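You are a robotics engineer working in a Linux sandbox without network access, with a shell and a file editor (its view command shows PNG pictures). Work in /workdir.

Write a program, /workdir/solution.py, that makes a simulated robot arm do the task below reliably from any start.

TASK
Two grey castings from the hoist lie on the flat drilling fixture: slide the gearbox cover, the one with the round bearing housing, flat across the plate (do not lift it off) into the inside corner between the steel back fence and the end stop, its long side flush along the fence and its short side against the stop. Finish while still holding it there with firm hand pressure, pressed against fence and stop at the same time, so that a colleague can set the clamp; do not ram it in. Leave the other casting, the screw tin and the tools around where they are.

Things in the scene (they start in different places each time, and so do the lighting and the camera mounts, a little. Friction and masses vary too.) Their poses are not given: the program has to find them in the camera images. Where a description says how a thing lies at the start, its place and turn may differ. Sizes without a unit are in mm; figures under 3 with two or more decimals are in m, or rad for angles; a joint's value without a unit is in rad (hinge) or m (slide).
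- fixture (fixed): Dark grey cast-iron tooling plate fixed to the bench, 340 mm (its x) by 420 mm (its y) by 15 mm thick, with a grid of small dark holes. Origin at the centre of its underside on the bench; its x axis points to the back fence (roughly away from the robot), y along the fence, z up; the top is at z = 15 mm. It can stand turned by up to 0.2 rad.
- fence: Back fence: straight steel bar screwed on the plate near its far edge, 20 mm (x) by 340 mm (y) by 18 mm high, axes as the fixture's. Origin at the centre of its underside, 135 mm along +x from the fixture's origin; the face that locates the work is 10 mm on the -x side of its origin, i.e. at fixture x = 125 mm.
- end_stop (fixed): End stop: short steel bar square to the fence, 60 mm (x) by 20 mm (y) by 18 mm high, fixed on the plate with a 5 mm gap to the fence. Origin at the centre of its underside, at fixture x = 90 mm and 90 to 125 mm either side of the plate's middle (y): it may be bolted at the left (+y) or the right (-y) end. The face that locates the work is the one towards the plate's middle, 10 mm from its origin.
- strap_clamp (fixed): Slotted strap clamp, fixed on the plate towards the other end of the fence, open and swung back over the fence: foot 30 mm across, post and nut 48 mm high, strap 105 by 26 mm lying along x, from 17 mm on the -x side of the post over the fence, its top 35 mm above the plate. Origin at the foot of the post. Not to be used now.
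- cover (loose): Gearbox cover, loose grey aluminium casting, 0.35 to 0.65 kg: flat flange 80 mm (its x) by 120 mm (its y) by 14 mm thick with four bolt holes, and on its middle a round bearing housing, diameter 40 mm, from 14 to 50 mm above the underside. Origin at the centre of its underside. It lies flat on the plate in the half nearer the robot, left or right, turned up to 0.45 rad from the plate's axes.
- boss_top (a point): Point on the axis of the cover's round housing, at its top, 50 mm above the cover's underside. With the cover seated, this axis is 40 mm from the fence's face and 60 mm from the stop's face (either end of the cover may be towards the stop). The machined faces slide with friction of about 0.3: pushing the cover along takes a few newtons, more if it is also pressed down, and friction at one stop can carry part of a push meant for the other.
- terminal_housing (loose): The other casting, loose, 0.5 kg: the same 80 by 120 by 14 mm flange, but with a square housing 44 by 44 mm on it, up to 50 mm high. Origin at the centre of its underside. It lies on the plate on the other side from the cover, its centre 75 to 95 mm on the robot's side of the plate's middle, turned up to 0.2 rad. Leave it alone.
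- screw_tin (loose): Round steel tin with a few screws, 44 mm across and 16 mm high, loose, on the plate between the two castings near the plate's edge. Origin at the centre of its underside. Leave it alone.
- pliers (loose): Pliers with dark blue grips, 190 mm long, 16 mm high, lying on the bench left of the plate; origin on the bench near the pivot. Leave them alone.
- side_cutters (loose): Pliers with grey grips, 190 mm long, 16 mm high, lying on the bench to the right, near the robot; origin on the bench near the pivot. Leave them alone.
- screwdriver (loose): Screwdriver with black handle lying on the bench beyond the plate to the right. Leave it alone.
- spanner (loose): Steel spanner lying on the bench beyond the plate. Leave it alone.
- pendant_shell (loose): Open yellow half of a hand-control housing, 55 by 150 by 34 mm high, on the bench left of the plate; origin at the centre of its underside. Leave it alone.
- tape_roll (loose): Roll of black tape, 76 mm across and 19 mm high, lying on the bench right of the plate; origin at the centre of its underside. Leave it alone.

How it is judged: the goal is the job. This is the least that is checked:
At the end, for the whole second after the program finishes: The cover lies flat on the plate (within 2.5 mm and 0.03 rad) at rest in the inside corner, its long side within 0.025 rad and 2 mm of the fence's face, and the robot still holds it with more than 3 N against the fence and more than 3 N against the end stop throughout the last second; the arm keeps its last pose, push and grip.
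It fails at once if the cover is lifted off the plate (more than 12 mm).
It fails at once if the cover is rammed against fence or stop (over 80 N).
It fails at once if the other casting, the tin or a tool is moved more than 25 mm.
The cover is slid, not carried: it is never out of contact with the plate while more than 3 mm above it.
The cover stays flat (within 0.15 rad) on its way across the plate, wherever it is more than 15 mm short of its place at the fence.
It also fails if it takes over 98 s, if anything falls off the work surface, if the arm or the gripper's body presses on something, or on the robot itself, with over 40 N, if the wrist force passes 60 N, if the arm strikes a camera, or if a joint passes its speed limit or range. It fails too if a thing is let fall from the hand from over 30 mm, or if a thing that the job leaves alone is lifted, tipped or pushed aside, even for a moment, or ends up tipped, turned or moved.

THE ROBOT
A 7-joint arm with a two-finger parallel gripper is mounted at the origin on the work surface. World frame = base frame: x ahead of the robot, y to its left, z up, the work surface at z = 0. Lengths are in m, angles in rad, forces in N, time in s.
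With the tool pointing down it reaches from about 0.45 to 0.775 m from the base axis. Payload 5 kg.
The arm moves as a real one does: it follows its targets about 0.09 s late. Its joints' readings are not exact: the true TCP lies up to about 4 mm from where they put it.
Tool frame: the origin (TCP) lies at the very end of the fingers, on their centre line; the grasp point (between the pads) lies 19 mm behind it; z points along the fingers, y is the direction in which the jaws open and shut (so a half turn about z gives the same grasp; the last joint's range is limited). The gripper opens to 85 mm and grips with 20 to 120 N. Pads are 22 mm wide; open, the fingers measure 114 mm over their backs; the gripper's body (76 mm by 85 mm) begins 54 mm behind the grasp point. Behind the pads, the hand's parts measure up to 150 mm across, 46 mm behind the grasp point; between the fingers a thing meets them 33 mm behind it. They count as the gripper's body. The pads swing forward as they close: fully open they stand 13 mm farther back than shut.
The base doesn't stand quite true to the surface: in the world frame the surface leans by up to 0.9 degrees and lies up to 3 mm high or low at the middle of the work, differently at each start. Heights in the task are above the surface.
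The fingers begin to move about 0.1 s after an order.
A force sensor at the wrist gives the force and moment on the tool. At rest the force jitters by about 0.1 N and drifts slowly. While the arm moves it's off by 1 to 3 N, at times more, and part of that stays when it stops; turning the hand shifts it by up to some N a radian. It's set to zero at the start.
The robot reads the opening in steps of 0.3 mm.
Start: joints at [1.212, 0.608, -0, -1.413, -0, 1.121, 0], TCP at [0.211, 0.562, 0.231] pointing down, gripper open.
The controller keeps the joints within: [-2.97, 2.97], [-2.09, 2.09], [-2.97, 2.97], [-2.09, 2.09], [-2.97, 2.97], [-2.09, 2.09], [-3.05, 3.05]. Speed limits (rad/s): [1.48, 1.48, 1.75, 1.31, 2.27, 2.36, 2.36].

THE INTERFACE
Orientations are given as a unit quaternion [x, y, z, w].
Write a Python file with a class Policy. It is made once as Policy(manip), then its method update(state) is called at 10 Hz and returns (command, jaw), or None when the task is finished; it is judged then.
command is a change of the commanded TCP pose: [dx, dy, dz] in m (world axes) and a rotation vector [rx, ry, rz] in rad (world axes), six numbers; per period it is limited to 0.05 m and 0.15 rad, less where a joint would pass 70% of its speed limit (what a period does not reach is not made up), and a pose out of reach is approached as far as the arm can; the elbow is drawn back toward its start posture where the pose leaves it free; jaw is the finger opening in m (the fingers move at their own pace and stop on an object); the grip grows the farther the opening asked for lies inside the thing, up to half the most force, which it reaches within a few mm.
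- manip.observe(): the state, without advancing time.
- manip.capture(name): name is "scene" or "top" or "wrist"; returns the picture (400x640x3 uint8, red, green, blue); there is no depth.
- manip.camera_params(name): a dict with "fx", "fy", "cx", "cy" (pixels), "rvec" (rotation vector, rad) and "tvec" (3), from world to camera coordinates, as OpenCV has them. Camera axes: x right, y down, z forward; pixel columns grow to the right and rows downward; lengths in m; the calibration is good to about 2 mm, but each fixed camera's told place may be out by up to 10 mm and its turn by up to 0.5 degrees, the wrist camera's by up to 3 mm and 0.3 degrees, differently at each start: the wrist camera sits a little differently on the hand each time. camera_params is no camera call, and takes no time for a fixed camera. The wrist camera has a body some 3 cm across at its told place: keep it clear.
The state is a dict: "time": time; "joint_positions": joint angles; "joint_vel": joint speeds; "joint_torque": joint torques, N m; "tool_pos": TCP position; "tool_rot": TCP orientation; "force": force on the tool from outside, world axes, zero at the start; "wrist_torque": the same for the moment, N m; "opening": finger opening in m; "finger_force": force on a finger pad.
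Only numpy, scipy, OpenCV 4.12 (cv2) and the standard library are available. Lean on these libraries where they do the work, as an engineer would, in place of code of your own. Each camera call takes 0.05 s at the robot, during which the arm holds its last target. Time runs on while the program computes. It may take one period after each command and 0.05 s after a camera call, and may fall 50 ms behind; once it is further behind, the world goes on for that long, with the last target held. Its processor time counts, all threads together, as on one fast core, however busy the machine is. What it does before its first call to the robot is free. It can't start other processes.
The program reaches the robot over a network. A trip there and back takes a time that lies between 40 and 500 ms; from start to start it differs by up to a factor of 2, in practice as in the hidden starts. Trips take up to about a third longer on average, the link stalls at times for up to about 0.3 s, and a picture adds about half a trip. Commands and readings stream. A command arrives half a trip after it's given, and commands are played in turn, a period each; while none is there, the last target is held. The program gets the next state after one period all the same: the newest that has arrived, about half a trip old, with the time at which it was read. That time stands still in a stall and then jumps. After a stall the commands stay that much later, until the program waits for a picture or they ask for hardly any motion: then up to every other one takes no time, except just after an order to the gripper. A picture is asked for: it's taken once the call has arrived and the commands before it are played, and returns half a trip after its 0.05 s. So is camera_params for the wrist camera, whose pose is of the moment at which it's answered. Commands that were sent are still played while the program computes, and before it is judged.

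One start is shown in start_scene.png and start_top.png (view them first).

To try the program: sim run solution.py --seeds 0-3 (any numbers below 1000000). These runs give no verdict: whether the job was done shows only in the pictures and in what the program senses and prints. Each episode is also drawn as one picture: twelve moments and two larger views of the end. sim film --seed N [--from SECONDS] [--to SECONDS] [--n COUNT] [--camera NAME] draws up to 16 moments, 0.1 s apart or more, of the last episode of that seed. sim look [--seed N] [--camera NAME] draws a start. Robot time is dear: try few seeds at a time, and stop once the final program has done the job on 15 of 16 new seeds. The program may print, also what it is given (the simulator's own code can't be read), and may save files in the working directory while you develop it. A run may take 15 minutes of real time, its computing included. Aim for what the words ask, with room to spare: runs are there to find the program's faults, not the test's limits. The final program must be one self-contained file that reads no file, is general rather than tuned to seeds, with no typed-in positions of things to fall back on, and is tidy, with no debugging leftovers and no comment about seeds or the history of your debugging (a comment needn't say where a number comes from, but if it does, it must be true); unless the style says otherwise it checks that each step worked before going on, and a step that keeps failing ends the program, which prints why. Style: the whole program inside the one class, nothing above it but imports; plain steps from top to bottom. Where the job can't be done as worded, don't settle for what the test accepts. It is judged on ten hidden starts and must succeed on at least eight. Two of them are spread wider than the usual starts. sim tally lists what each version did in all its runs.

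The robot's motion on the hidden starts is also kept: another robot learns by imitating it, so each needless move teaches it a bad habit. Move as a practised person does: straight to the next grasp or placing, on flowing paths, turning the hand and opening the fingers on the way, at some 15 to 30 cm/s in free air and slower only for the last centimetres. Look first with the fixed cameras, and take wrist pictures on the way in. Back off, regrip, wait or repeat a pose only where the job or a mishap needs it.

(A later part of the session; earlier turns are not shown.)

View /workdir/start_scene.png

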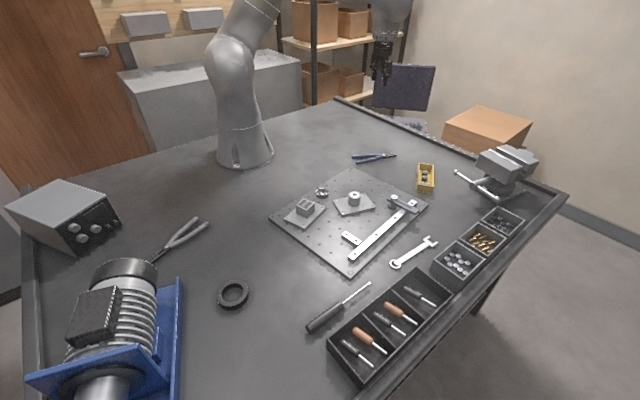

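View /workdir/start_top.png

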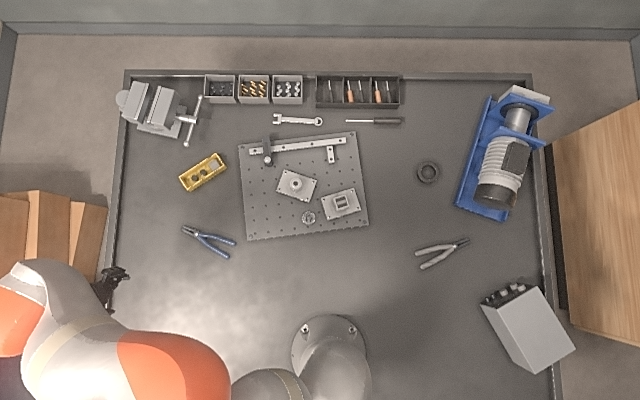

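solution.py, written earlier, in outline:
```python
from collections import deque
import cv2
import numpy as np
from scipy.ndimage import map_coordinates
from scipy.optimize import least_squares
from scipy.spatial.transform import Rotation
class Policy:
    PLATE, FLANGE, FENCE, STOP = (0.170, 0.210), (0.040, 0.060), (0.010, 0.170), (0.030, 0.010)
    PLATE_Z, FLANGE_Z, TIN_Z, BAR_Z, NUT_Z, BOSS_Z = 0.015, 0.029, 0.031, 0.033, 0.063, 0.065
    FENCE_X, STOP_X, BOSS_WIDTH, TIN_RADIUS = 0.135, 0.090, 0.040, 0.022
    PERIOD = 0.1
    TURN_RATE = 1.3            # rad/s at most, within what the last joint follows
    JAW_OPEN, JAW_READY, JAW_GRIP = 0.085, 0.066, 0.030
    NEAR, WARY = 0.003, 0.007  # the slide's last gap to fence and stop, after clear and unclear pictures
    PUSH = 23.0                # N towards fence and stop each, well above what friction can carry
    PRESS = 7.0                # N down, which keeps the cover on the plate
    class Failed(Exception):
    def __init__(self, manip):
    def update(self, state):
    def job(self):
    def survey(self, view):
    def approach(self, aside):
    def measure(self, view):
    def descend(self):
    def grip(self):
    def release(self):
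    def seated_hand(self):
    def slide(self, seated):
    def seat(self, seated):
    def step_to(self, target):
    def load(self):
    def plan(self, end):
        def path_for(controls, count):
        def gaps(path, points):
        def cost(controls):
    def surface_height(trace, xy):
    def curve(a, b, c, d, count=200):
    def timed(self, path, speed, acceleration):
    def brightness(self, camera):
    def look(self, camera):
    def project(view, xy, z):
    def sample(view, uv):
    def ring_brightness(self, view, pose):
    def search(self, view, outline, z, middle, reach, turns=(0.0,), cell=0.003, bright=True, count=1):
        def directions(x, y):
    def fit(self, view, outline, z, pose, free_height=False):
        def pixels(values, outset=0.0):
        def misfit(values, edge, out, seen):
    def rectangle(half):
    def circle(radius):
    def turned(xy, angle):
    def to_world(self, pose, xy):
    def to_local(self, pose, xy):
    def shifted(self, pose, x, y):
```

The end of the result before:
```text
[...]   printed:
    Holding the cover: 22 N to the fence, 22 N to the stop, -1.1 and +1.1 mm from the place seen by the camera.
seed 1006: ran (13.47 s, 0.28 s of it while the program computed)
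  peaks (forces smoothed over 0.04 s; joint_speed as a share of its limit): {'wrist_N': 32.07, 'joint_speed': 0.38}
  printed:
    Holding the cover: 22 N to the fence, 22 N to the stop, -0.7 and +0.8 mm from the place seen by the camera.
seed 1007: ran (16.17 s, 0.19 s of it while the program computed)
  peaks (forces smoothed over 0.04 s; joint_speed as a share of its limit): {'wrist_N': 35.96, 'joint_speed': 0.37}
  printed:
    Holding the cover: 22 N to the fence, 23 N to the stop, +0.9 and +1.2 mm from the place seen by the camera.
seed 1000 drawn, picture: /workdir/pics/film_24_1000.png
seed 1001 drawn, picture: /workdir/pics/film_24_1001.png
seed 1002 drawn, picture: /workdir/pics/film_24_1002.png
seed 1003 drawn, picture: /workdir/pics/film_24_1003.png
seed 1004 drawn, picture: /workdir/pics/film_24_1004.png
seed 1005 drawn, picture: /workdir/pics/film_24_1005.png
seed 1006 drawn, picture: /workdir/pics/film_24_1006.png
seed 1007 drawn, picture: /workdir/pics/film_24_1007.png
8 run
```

```bash
cd /workdir; cat solution.py wrap.txt > dbg.py; sim run dbg.py --seeds 1002-1003; cat > ov.py <<'E'
import sys,pickle,cv2,numpy as np
from solution import Policy
np.set_printoptions(precision=4,suppress=True,linewidth=200)
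rows=[]
for f in sys.argv[1:]:
    d=pickle.load(open(f,'rb'))
    class M:
        def capture(s,n): return d['pics'][s.i][1]
        def camera_params(s,n): return d['pics'][s.i][2]
    m=M();p=Policy(m);m.i=0;p.survey(p.look('top'));T=p.things
    print(f,'top ',p.to_local(T['plate'],T['cover'][:2]),p.to_local(T['plate'],T['stop'][:2]),T['cover'][2]-T['plate'][2])
    m.i=1;p.hand=[h for s,h,t in d['log'] if t=='approach'][-1];v=p.look('wrist');p.measure(v);T=p.things
    print('wrist',p.to_local(T['plate'],T['cover'][:2]),p.to_local(T['plate'],T['stop'][:2]),T['cover'][2]-T['plate'][2],'grip shift',p.to_local(T['cover'],d['things']['cover'][:2]),d['things']['cover'][2]-T['cover'][2])
    print('lateral/normal',np.array([np.hypot(*(s['force']-d['zero'][:3])[:2])/(s['force'][2]+5) for s,h,t in d['log'] if t=='slide']).round(2),max(abs(s['wrist_torque'][2]) for s,h,t in d['log'] if t=='slide'))
    rows.append(np.hstack([q[1][...,::-1] for q in d['pics'][1:3]]))
rows.append(np.hstack([cv2.copyMakeBorder(cv2.resize(cv2.imread(f'pics/film_24_{i}.png')[675:,:600],(534,400)),0,0,53,53,0) for i in(1002,1003)]))
cv2.imwrite('m.png',np.vstack(rows))
E
python3 ov.py $(ls -t data/r*|head -2)
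```

View /workdir/m.png

```text
seed 1002: ran (16.14 s, 0.17 s of it while the program computed)
  peaks (forces smoothed over 0.04 s; joint_speed as a share of its limit): {'wrist_N': 32.73, 'joint_speed': 0.33}
  printed:
    Holding the cover: 22 N to the fence, 23 N to the stop, +4.8 and +0.8 mm from the place seen by the camera.
    LOG data/r50.1486.pkl  0.95/33.0 1.00/29.0 1.00/29.0 0.78/35.4 0.84/39.4 1.00/39.4 0.96/31.6 lag 4 0.003
    slide 29 Fz 8.7..22.6 end 11.1
    seat 56 Fz 7.2..15.5 end 8.0
seed 1003: ran (15.82 s, 0.17 s of it while the program computed)
  peaks (forces smoothed over 0.04 s; joint_speed as a share of its limit): {'wrist_N': 32.01, 'joint_speed': 0.37}
  printed:
    Holding the cover: 22 N to the fence, 22 N to the stop, +1.6 and +4.7 mm from the place seen by the camera.
    LOG data/r51.5350.pkl  0.96/33.0 1.00/29.0 1.00/29.0 1.00/32.8 0.79/36.8 0.98/36.8 1.00/30.8 lag 4 0.003
    slide 32 Fz 7.0..15.2 end 9.0
    seat 50 Fz 7.2..19.6 end 8.0
seed 1002 drawn, picture: /workdir/pics/film_26_1002.png
seed 1003 drawn, picture: /workdir/pics/film_26_1003.png
2 run
data/r51.5350.pkl top  [-0.0723  0.1342] [ 0.09  -0.096] 0.01567481199851306
wrist [-0.071   0.1352] [ 0.0903 -0.0925] 0.01890061319555207 grip shift [-0.001  -0.0017] -0.0019552667574420785
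lateral/normal [0.17 0.17 0.18 0.19 0.26 0.29 0.3  0.28 0.27 0.3  0.35 0.27 0.25 0.26 0.23 0.28 0.26 0.25 0.25 0.26 0.23 0.25 0.25 0.26 0.27 0.25 0.26 0.25 0.27 0.23 0.22 0.23] 0.016055430085597736
data/r50.1486.pkl top  [-0.085   0.1057] [0.09  0.117] -0.39970449639727146
wrist [-0.0818  0.1055] [0.0905 0.1163] -0.40652993095249185 grip shift [ 0.0006 -0.0021] 0.005631332037612735
lateral/normal [0.15 0.15 0.15 0.32 0.33 0.35 0.36 0.35 0.34 0.35 0.33 0.32 0.33 0.32 0.34 0.34 0.32 0.35 0.32 0.29 0.3  0.33 0.34 0.35 0.32 0.29 0.29 0.29 0.28] 0.09937110607785313
```

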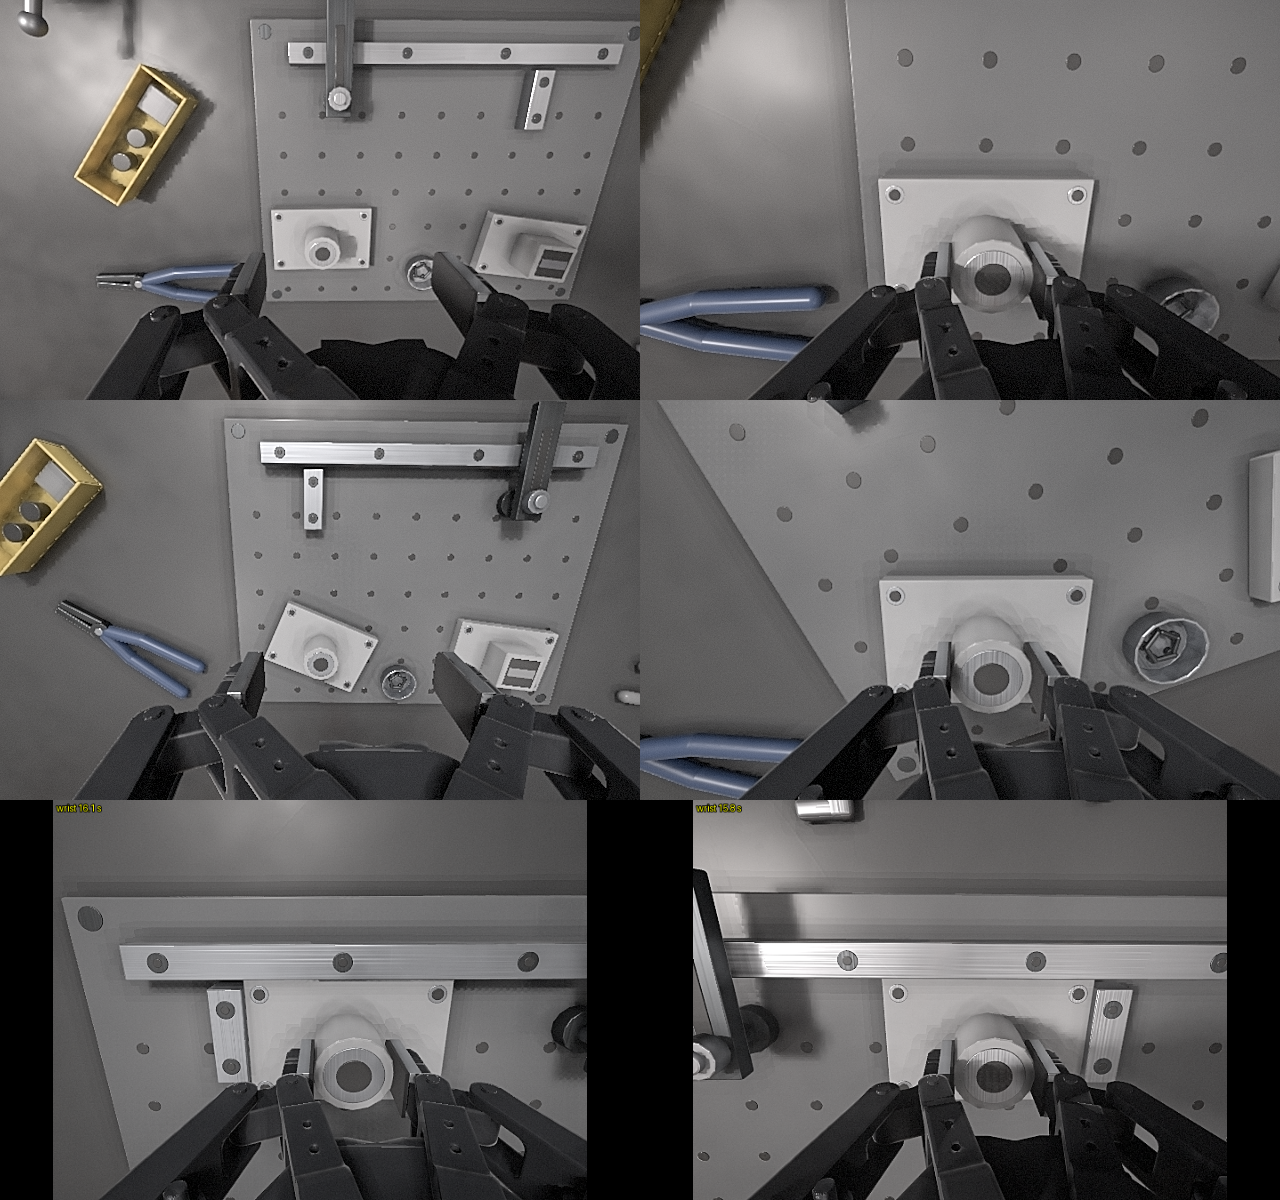

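```bash
cd /workdir; sed -n 1,278p solution.py
```

```bash
cd /workdir; sim run solution.py --seeds 1008-1015 | grep -v drawn; sim tally; python3 - <<'E'
import cv2,glob,numpy as np
im=[cv2.imread(sorted(glob.glob(f'pics/film_*_{i}.png'))[0]) for i in range(1000,1016)]
w=[a[675:1075,60:540] for a in im]
cv2.imwrite('m.png',np.vstack([np.hstack(w[i*4:i*4+4]) for i in range(4)]))
E
```

View /workdir/m.png

```text
from collections import deque

import cv2
import numpy as np
from scipy.ndimage import map_coordinates
from scipy.optimize import least_squares
from scipy.spatial.transform import Rotation


class Policy:
    """Grip the cover by its round housing, slide it into the fixture's corner and hold it pressed there.

    A thing's pose is (x, y, yaw); the hand always points down and its pose is (x, y, z, yaw).
    An outline is (points, outward normals); a view is (log brightness, projection matrix).
    """

    # Half sizes (x, y), and heights of the top faces above the bench.
    PLATE, FLANGE, FENCE, STOP = (0.170, 0.210), (0.040, 0.060), (0.010, 0.170), (0.030, 0.010)
    PLATE_Z, FLANGE_Z, TIN_Z, BAR_Z, NUT_Z, BOSS_Z = 0.015, 0.029, 0.031, 0.033, 0.063, 0.065
    FENCE_X, STOP_X, BOSS_WIDTH, TIN_RADIUS = 0.135, 0.090, 0.040, 0.022

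    PERIOD = 0.1
    TURN_RATE = 1.3            # rad/s at most, within what the last joint follows
    JAW_OPEN, JAW_READY, JAW_GRIP = 0.085, 0.066, 0.030
    NEAR, WARY = 0.003, 0.007  # the slide's last gap to fence and stop, after clear and unclear pictures
    PUSH = 23.0                # N towards fence and stop each, well above what friction can carry
    PRESS = 7.0                # N down, which keeps the cover on the plate

    class Failed(Exception):
        """A step did not work and the job cannot go on."""

    def __init__(self, manip):
        cv2.setNumThreads(1)
        self.manip = manip
        self.state = None
        self.fresh = True          # whether the state is newer than the one before
        self.hand = None           # commanded hand pose
        self.jaw = self.JAW_OPEN
        self.things = None         # poses by name
        self.side = None           # +1 if the stop is at the fixture's +y end, else -1
        self.rise = 0.0            # height of the plate above its nominal height
        self.standoff = None       # gap to fence and stop that is closed by feel
        self.hand_camera = None    # projection from the hand's frame into the wrist picture
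        self.lag = None            # periods until a command shows in the readings
        self.zero = np.zeros(4)    # force and yaw moment read with the hand free
        self.steps = self.job()

    def update(self, state):
        self.fresh = self.state is None or state["time"] > self.state["time"]
        self.state = state
        try:
            return next(self.steps, None)
        except self.Failed as reason:
            print("Stopped:", reason)
            return None

    # ---------------------------------------------------------------- the steps

    def job(self):
        ahead = Rotation.from_quat(self.state["tool_rot"]).apply([1, 0, 0])
        self.hand = np.array([*self.state["tool_pos"], np.arctan2(ahead[1], ahead[0])])
        if not any(self.survey(self.look("top")) for _ in range(3)):
            raise self.Failed("the top camera does not show the fixture and both castings clearly")
        for attempt in range(3):
            yield from self.approach(aside=0.03 * attempt)
            if not self.measure(self.look("wrist")):
                trouble = "the wrist camera does not show the cover clearly"
            elif not (yield from self.descend()):
                trouble = "the fingers met something on the way down"
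            elif not (yield from self.grip()):
                trouble = "the fingers did not close properly on the housing"
            else:
                break
            print(f"Try {attempt + 1}: {trouble}")
            yield from self.release()
        else:
            raise self.Failed(trouble)
        seated = self.seated_hand()
        yield from self.slide(seated)
        yield from self.seat(seated)

    def survey(self, view):
        """Find the fixture and everything on it from the top camera. True if all is clear."""
        bar, block, flange = self.rectangle(self.FENCE), self.rectangle(self.STOP), self.rectangle(self.FLANGE)

        # The fence is sought over the arm's whole reach ahead; the plate's edges fix the place along it.
        fence_score, fence = self.search(view, bar, self.BAR_Z, (0.66, 0, 0), (0.19, 0.32),
                                         np.linspace(-0.48, 0.48, 41), cell=0.004)[0]
        fence = self.fit(view, bar, self.BAR_Z, fence)[0]
        _, plate = self.search(view, self.rectangle(self.PLATE), self.PLATE_Z,
                               self.shifted(fence, -self.FENCE_X, 0), (0.006, 0.06), bright=False)[0]
        plate = self.shifted(fence, -self.FENCE_X, self.to_local(fence, plate[:2])[1])

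        stop_score, stop = self.search(view, block, self.BAR_Z, self.shifted(plate, self.STOP_X, 0), (0.004, 0.155))[0]
        self.side = np.sign(self.to_local(plate, stop[:2])[1])
        clamp_score, clamp = self.search(view, self.circle(0.011), self.NUT_Z,
                                         self.shifted(plate, 0.085, -self.side * 0.11), (0.02, 0.06))[0]
        tin_score, tin = self.search(view, self.circle(self.TIN_RADIUS), self.TIN_Z,
                                     self.shifted(plate, -0.125, 0), (0.025, 0.05), cell=0.002, bright=False)[0]

        flanges = self.search(view, flange, self.FLANGE_Z, self.shifted(plate, -0.04, 0), (0.11, 0.20),
                              np.linspace(-1.54, 1.54, 45), count=2)
        if min(fence_score, stop_score, clamp_score, flanges[1][0]) < 0.45 or tin_score < 0.08:
            return False
        castings = [self.fit(view, flange, self.FLANGE_Z, pose)[0] for _, pose in flanges]
        other, cover = sorted(castings, key=lambda pose: self.ring_brightness(view, pose))
        self.things = dict(plate=plate, stop=stop, cover=cover, other=other, clamp=clamp, tin=tin)
        return self.ring_brightness(view, cover) - self.ring_brightness(view, other) > 0.15

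    def approach(self, aside):
        """Swing in to where the wrist camera sees cover, fence and stop, and time the link on the way."""
        plate = self.things["plate"]
        x, y = self.to_local(plate, self.things["cover"][:2])
        stop_y = self.to_local(plate, self.things["stop"][:2])[1]
        y = np.clip(y, stop_y - 0.22, stop_y + 0.22) - np.copysign(aside, y)
        x, y, yaw = self.shifted(plate, max(x, -0.005), y)
        end = np.array([x, y, 0.21, yaw])
        third = (end - self.hand) / 3
        bow = np.array([0.3, 0, 0.1, 0]) * np.linalg.norm(third[:2])
        targets = self.timed(self.curve(self.hand, self.hand + third + bow, end - third + bow, end), 0.29, 0.7)
        lags = []
        for sent, target in enumerate(targets):
            lags.append(sent - np.linalg.norm(targets[:, :3] - self.state["tool_pos"], axis=1).argmin())
            yield self.step_to(target)
        yield self.step_to(end)
        self.lag = self.lag or max(3, int(np.median(lags)))

    def measure(self, view):
        """Refine cover, fence and stop from the wrist camera. True if the cover is clear."""
        bar, block, flange = self.rectangle(self.FENCE), self.rectangle(self.STOP), self.rectangle(self.FLANGE)
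        _, cover = self.search(view, flange, self.FLANGE_Z, self.things["cover"], (0.035, 0.035),
                               (-0.04, 0, 0.04), cell=0.002)[0]
        cover, height, cover_seen = self.fit(view, flange, self.FLANGE_Z, cover, free_height=True)
        rise = height - self.FLANGE_Z
        if cover_seen < 0.55 or abs(rise) > 0.015:
            return False
        shift = (cover - self.things["cover"]) * (1, 1, 0)
        things = {name: pose + shift for name, pose in self.things.items()}

        z = self.BAR_Z + rise
        _, fence = self.search(view, bar, z, self.shifted(things["plate"], self.FENCE_X, 0), (0.012, 0.008),
                               (-0.015, 0, 0.015), cell=0.002)[0]
        fence, _, fence_seen = self.fit(view, bar, z, fence)
        _, stop = self.search(view, block, z, things["stop"], (0.012, 0.012), cell=0.001)[0]
        stop, _, stop_seen = self.fit(view, block, z, stop)
        clear = min(fence_seen, stop_seen) > 0.4
        if clear:
            things.update(stop=stop, plate=self.shifted(fence, -self.FENCE_X, 0))
        self.things, self.rise = dict(things, cover=cover), rise
        self.standoff = self.NEAR if clear else self.WARY
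        self.hand_camera = view[1] @ self.hand_frame()
        return True

    def descend(self):
        """Lower the fingers round the housing, square to the flange. True if nothing was in the way."""
        x, y, yaw = self.things["cover"]
        end = np.array([x, y, self.FLANGE_Z + self.rise + 0.009, yaw])
        path = self.curve(self.hand, end + (0, 0, 0.11, 0), end + (0, 0, 0.08, 0), end)
        self.jaw = self.JAW_READY
        for target in self.timed(path, 0.22, 0.4):
            if np.linalg.norm(self.load()[:3]) > 12:
                return False
            yield self.step_to(target)
        return True

    def grip(self):
        """Close on the housing and see how the cover lies in the hand. True if it is held well."""
        self.jaw = self.JAW_GRIP
        free = []
        for _ in range(4):
            if self.state["opening"] > self.BOSS_WIDTH + 0.015:
                free.append(self.load())
            yield self.step_to(self.hand)
        if free:
            self.zero = self.zero + np.median(free, axis=0)

        picture = self.brightness("wrist")
        for _ in range(15):
            yield self.step_to(self.hand)
            if self.state["finger_force"] > 30 and abs(self.state["opening"] - self.BOSS_WIDTH) < 0.004:
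                break
        else:
            return False
        if np.linalg.norm(self.state["tool_pos"] - self.hand[:3]) > 0.002:
            self.hand[:3] = self.state["tool_pos"]  # the arm stops short at the edge of its reach

        view = picture, self.hand_camera @ np.linalg.inv(self.hand_frame())
        points, normals = self.rectangle(self.FLANGE)
        in_sight = points[:, 0] > -0.015
        front, z = (points[in_sight], normals[in_sight]), self.FLANGE_Z + self.rise
        _, cover = self.search(view, front, z, self.things["cover"], (0.01, 0.014), (-0.03, 0, 0.03), cell=0.001)[0]
        cover, height, seen = self.fit(view, front, z, cover, free_height=True)
        if seen > 0.6 and abs(height - z) < 0.006:
            self.things["cover"] = cover
        else:
            self.standoff = self.WARY
        return True

    def release(self):
        """Open the fingers and lift them clear of the housing before another try."""
        self.jaw = self.JAW_OPEN
        for _ in range(20):
            yield self.step_to([*self.hand[:2], max(self.hand[2], self.state["tool_pos"][2]), self.hand[3]])
            if self.state["opening"] > self.JAW_READY:
                break
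        else:
            raise self.Failed("the fingers do not open")
        while self.hand[2] < self.BOSS_Z + self.rise + 0.005:
            yield self.step_to(self.hand + (0, 0, 0.01, 0))

    def seated_hand(self):
        """The hand pose that puts the held cover in the corner."""
        plate = self.things["plate"]
        stop_y = self.to_local(plate, self.things["stop"][:2])[1]
        corner = self.shifted(plate, self.FENCE_X - self.FENCE[0] - self.FLANGE[0],
                              stop_y - self.side * (self.STOP[1] + self.FLANGE[1]))
        cover = self.things["cover"]
        x, y = self.to_world(corner, self.to_local(cover, self.hand[:2]))
        return np.array([x, y, self.hand[2], self.hand[3] + corner[2] - cover[2]])

    def slide(self, seated):
        """Slide the cover to just short of the corner, following the plate's lean with light pressure."""
        short = self.turned((-self.standoff, -self.side * self.standoff), self.things["plate"][2])
        trace = deque(maxlen=15)
        for target in self.timed(self.plan(seated + (*short, 0, 0)), 0.09, 0.13):
            load, position = self.load(), self.state["tool_pos"]
            if np.linalg.norm(load[:2]) > 18 + 0.5 * max(load[2], 0):
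                yield self.step_to([*position, self.hand[3]])
                raise self.Failed("the cover ran into something on its way across the plate")
            if self.state["finger_force"] < 10:
                raise self.Failed("the cover slipped out of the fingers")
            if self.fresh or not trace:
                trace.appendleft(position + (0, 0, 1e-5 * (load[2] - self.PRESS)))
            # The stiff arm turns a quarter of a millimetre into the downward pressure.
            target[2] = self.surface_height(np.array(trace), target[:2]) - 0.00025
            yield self.step_to(target)

    def seat(self, seated):
        """Feel into the corner, turn the cover flush, and finish once the push on both faces is steady."""
        yaw = self.things["plate"][2]
        wanted = np.array([-self.PUSH, -self.side * self.PUSH, self.PRESS, 0])
        give = np.array([1e-4, 1e-4, 2.5e-5, 0.012])  # m/N and rad/(N m)
        most = np.array([3e-4, 3e-4, 3e-4, 0.004])    # per period
        unseen = deque([np.zeros(4)], maxlen=self.lag)
        calm = 0
        for tick in range(200):
            load = self.load()
            error = np.array([*self.turned(load[:2], -yaw), *load[2:]]) - wanted
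            if self.state["finger_force"] < 10:
                raise self.Failed("the cover slipped out of the fingers")
            if not self.fresh:
                yield self.step_to(self.hand)
                continue
            calm = calm + 1 if np.all(np.abs(error) < (2, 2, 4, 0.3)) else 0
            if calm > self.lag:
                break
            if tick < self.lag:
                error[2:] = 0  # these readings still belong to the slide
            needed = give * error
            # Once the fence resists, the arm flexes and turns a third of a forward move into a downward one.
            needed[2] += needed[0] / 3 * np.clip(1.3 - error[0] / 12, 0, 1)
            # Moves that the readings do not show yet count as made, which limits the overshoot from the delay.
            move = np.zeros(4) if calm else np.clip(0.45 * (needed - np.sum(unseen, axis=0)), -most, most)
            unseen.append(move)
            yield self.step_to(self.hand + (*self.turned(move[:2], yaw), *move[2:]))
        else:
            raise self.Failed("the push against fence and stop did not settle")
        short = 1000 * self.turned(seated[:2] - self.state["tool_pos"][:2], -yaw) * (1, self.side)
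        where = f"{-short[0]:+.1f} and {-short[1]:+.1f} mm from the place seen by the camera"
        if np.abs(short).max() > 8:
            raise self.Failed(f"the cover came to rest {where}")
        push = np.abs(error + wanted)
        print(f"Holding the cover: {push[0]:.0f} N to the fence, {push[1]:.0f} N to the stop, {where}.")

    # ---------------------------------------------------------------- motion and touch

    def step_to(self, target):
        """The command that takes the hand to `target` in one period."""
```

```text
seed 1008: ran (13.92 s, 0.18 s of it while the program computed)
  peaks (forces smoothed over 0.04 s; joint_speed as a share of its limit): {'wrist_N': 32.58, 'joint_speed': 0.32}
  printed:
    Holding the cover: 21 N to the fence, 22 N to the stop, +0.6 and +1.7 mm from the place seen by the camera.
seed 1009: ran (14.22 s, 0.2 s of it while the program computed)
  peaks (forces smoothed over 0.04 s; joint_speed as a share of its limit): {'wrist_N': 33.36, 'joint_speed': 0.34}
  printed:
    Holding the cover: 22 N to the fence, 22 N to the stop, +0.1 and +0.7 mm from the place seen by the camera.
seed 1010: ran (13.49 s, 0.18 s of it while the program computed)
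  peaks (forces smoothed over 0.04 s; joint_speed as a share of its limit): {'wrist_N': 33.37, 'joint_speed': 0.32}
  printed:
    Holding the cover: 22 N to the fence, 23 N to the stop, +0.4 and +0.3 mm from the place seen by the camera.
seed 1011: ran (15.3 s, 0.28 s of it while the program computed)
  peaks (forces smoothed over 0.04 s; joint_speed as a share of its limit): {'wrist_N': 33.08, 'joint_speed': 0.36}
  printed:
    Holding the cover: 22 N to the fence, 22 N to the stop, -2.2 and +0.2 mm from the place seen by the camera.
seed 1012: ran (14.99 s, 0.17 s of it while the program computed)
  peaks (forces smoothed over 0.04 s; joint_speed as a share of its limit): {'wrist_N': 32.61, 'joint_speed': 0.38}
  printed:
    Holding the cover: 22 N to the fence, 22 N to the stop, -0.1 and +2.6 mm from the place seen by the camera.
seed 1013: ran (16.21 s, 0.17 s of it while the program computed)
  peaks (forces smoothed over 0.04 s; joint_speed as a share of its limit): {'wrist_N': 33.77, 'joint_speed': 0.38}
  printed:
    Holding the cover: 22 N to the fence, 23 N to the stop, +4.5 and +1.0 mm from the place seen by the camera.
seed 1014: ran (14.34 s, 0.16 s of it while the program computed)
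  peaks (forces smoothed over 0.04 s; joint_speed as a share of its limit): {'wrist_N': 32.27, 'joint_speed': 0.33}
  printed:
    Holding the cover: 21 N to the fence, 23 N to the stop, +5.1 and -1.8 mm from the place seen by the camera.
seed 1015: ran (15.97 s, 0.18 s of it while the program computed)
  peaks (forces smoothed over 0.04 s; joint_speed as a share of its limit): {'wrist_N': 35.37, 'joint_speed': 0.38}
  printed:
    Holding the cover: 22 N to the fence, 22 N to the stop, -1.5 and -1.7 mm from the place seen by the camera.
8 run
version 1, probe.py: 1 runs, on seeds 0; peak wrist force 0 N, highest fall 0 mm, largest shift of a thing to be left alone 0 mm
version 2, dbg.py: 1 runs, on seeds 2; peak wrist force 27 N, highest fall 0 mm, largest shift of a thing to be left alone 0 mm
version 3, dbg.py: 4 runs, on seeds 19,32,34,39; peak wrist force 30 N, highest fall 0 mm, largest shift of a thing to be left alone 0 mm
version 4, dbg.py: 5 runs, on seeds 0,17,32,35,37; peak wrist force 34 N, highest fall 0 mm, largest shift of a thing to be left alone 0 mm
version 5, f_yaw.py: 1 runs, on seeds 5; peak wrist force 33 N, highest fall 0 mm, largest shift of a thing to be left alone 0 mm
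version 6, f_grip.py: 1 runs, on seeds 15; peak wrist force 33 N, highest fall 0 mm, largest shift of a thing to be left alone 0 mm
version 7, f_lag.py: 1 runs, on seeds 17; peak wrist force 33 N, highest fall 0 mm, largest shift of a thing to be left alone 0 mm
version 8, dbg.py: 2 runs, on seeds 51,88; peak wrist force 32 N, highest fall 0 mm, largest shift of a thing to be left alone 0 mm
version 9, solution.py as it stands: 16 runs, on seeds 1000-1015; peak wrist force 36 N, highest fall 0 mm, largest shift of a thing to be left alone 0 mm
version 10, dbg.py: 2 runs, on seeds 1002-1003; peak wrist force 33 N, highest fall 0 mm, largest shift of a thing to be left alone 0 mm
```

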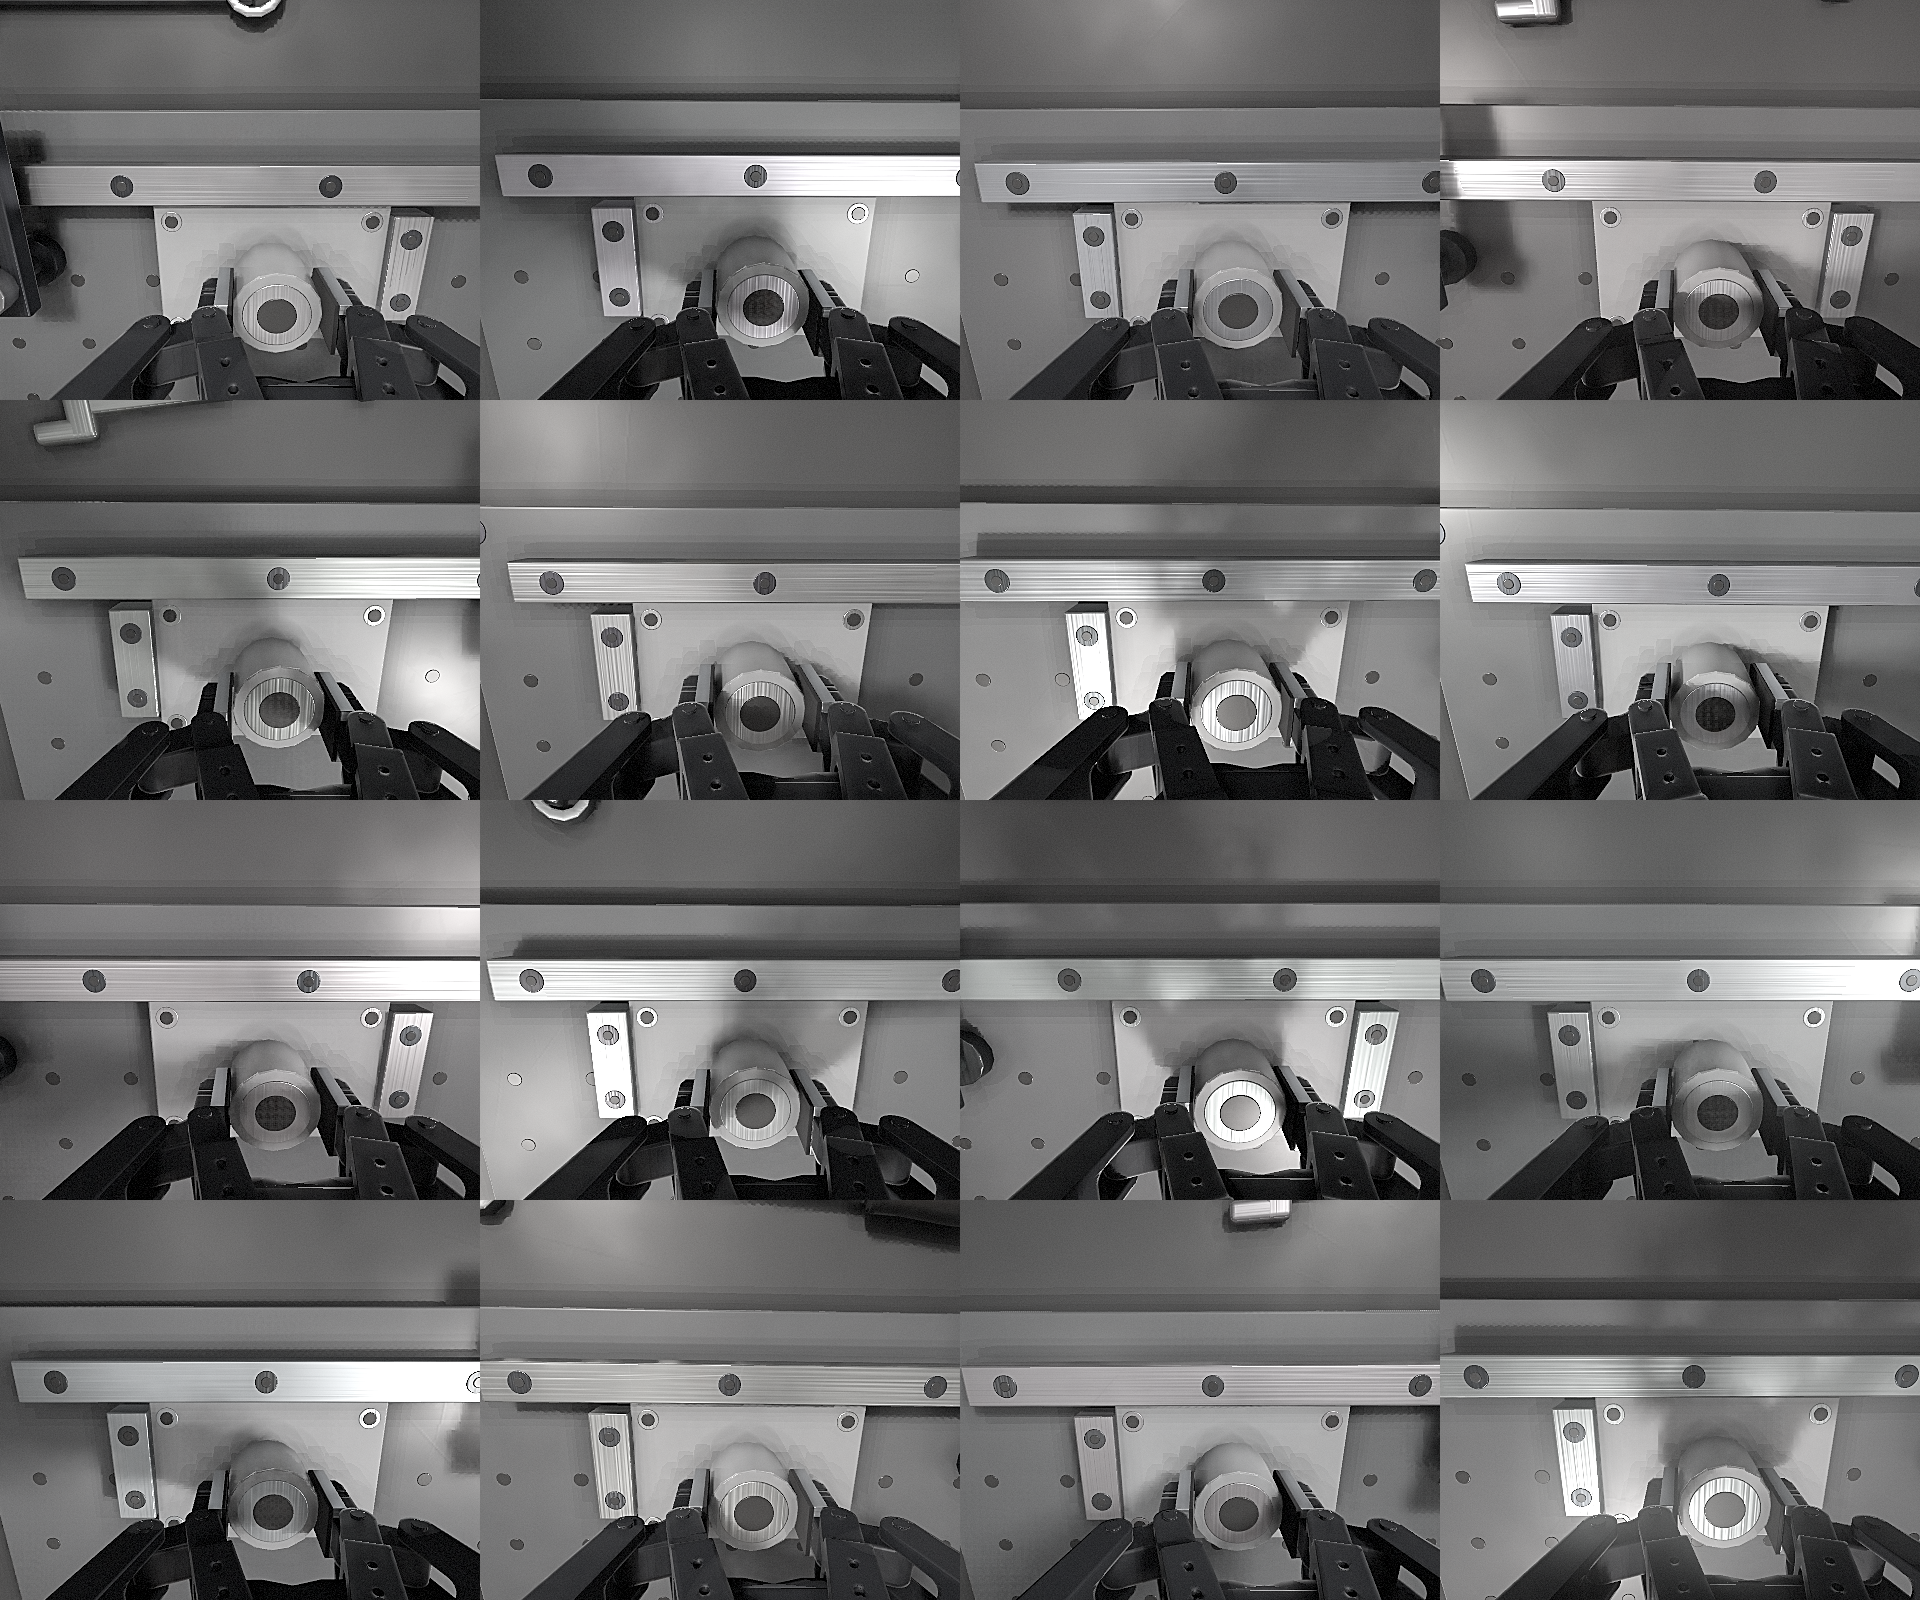

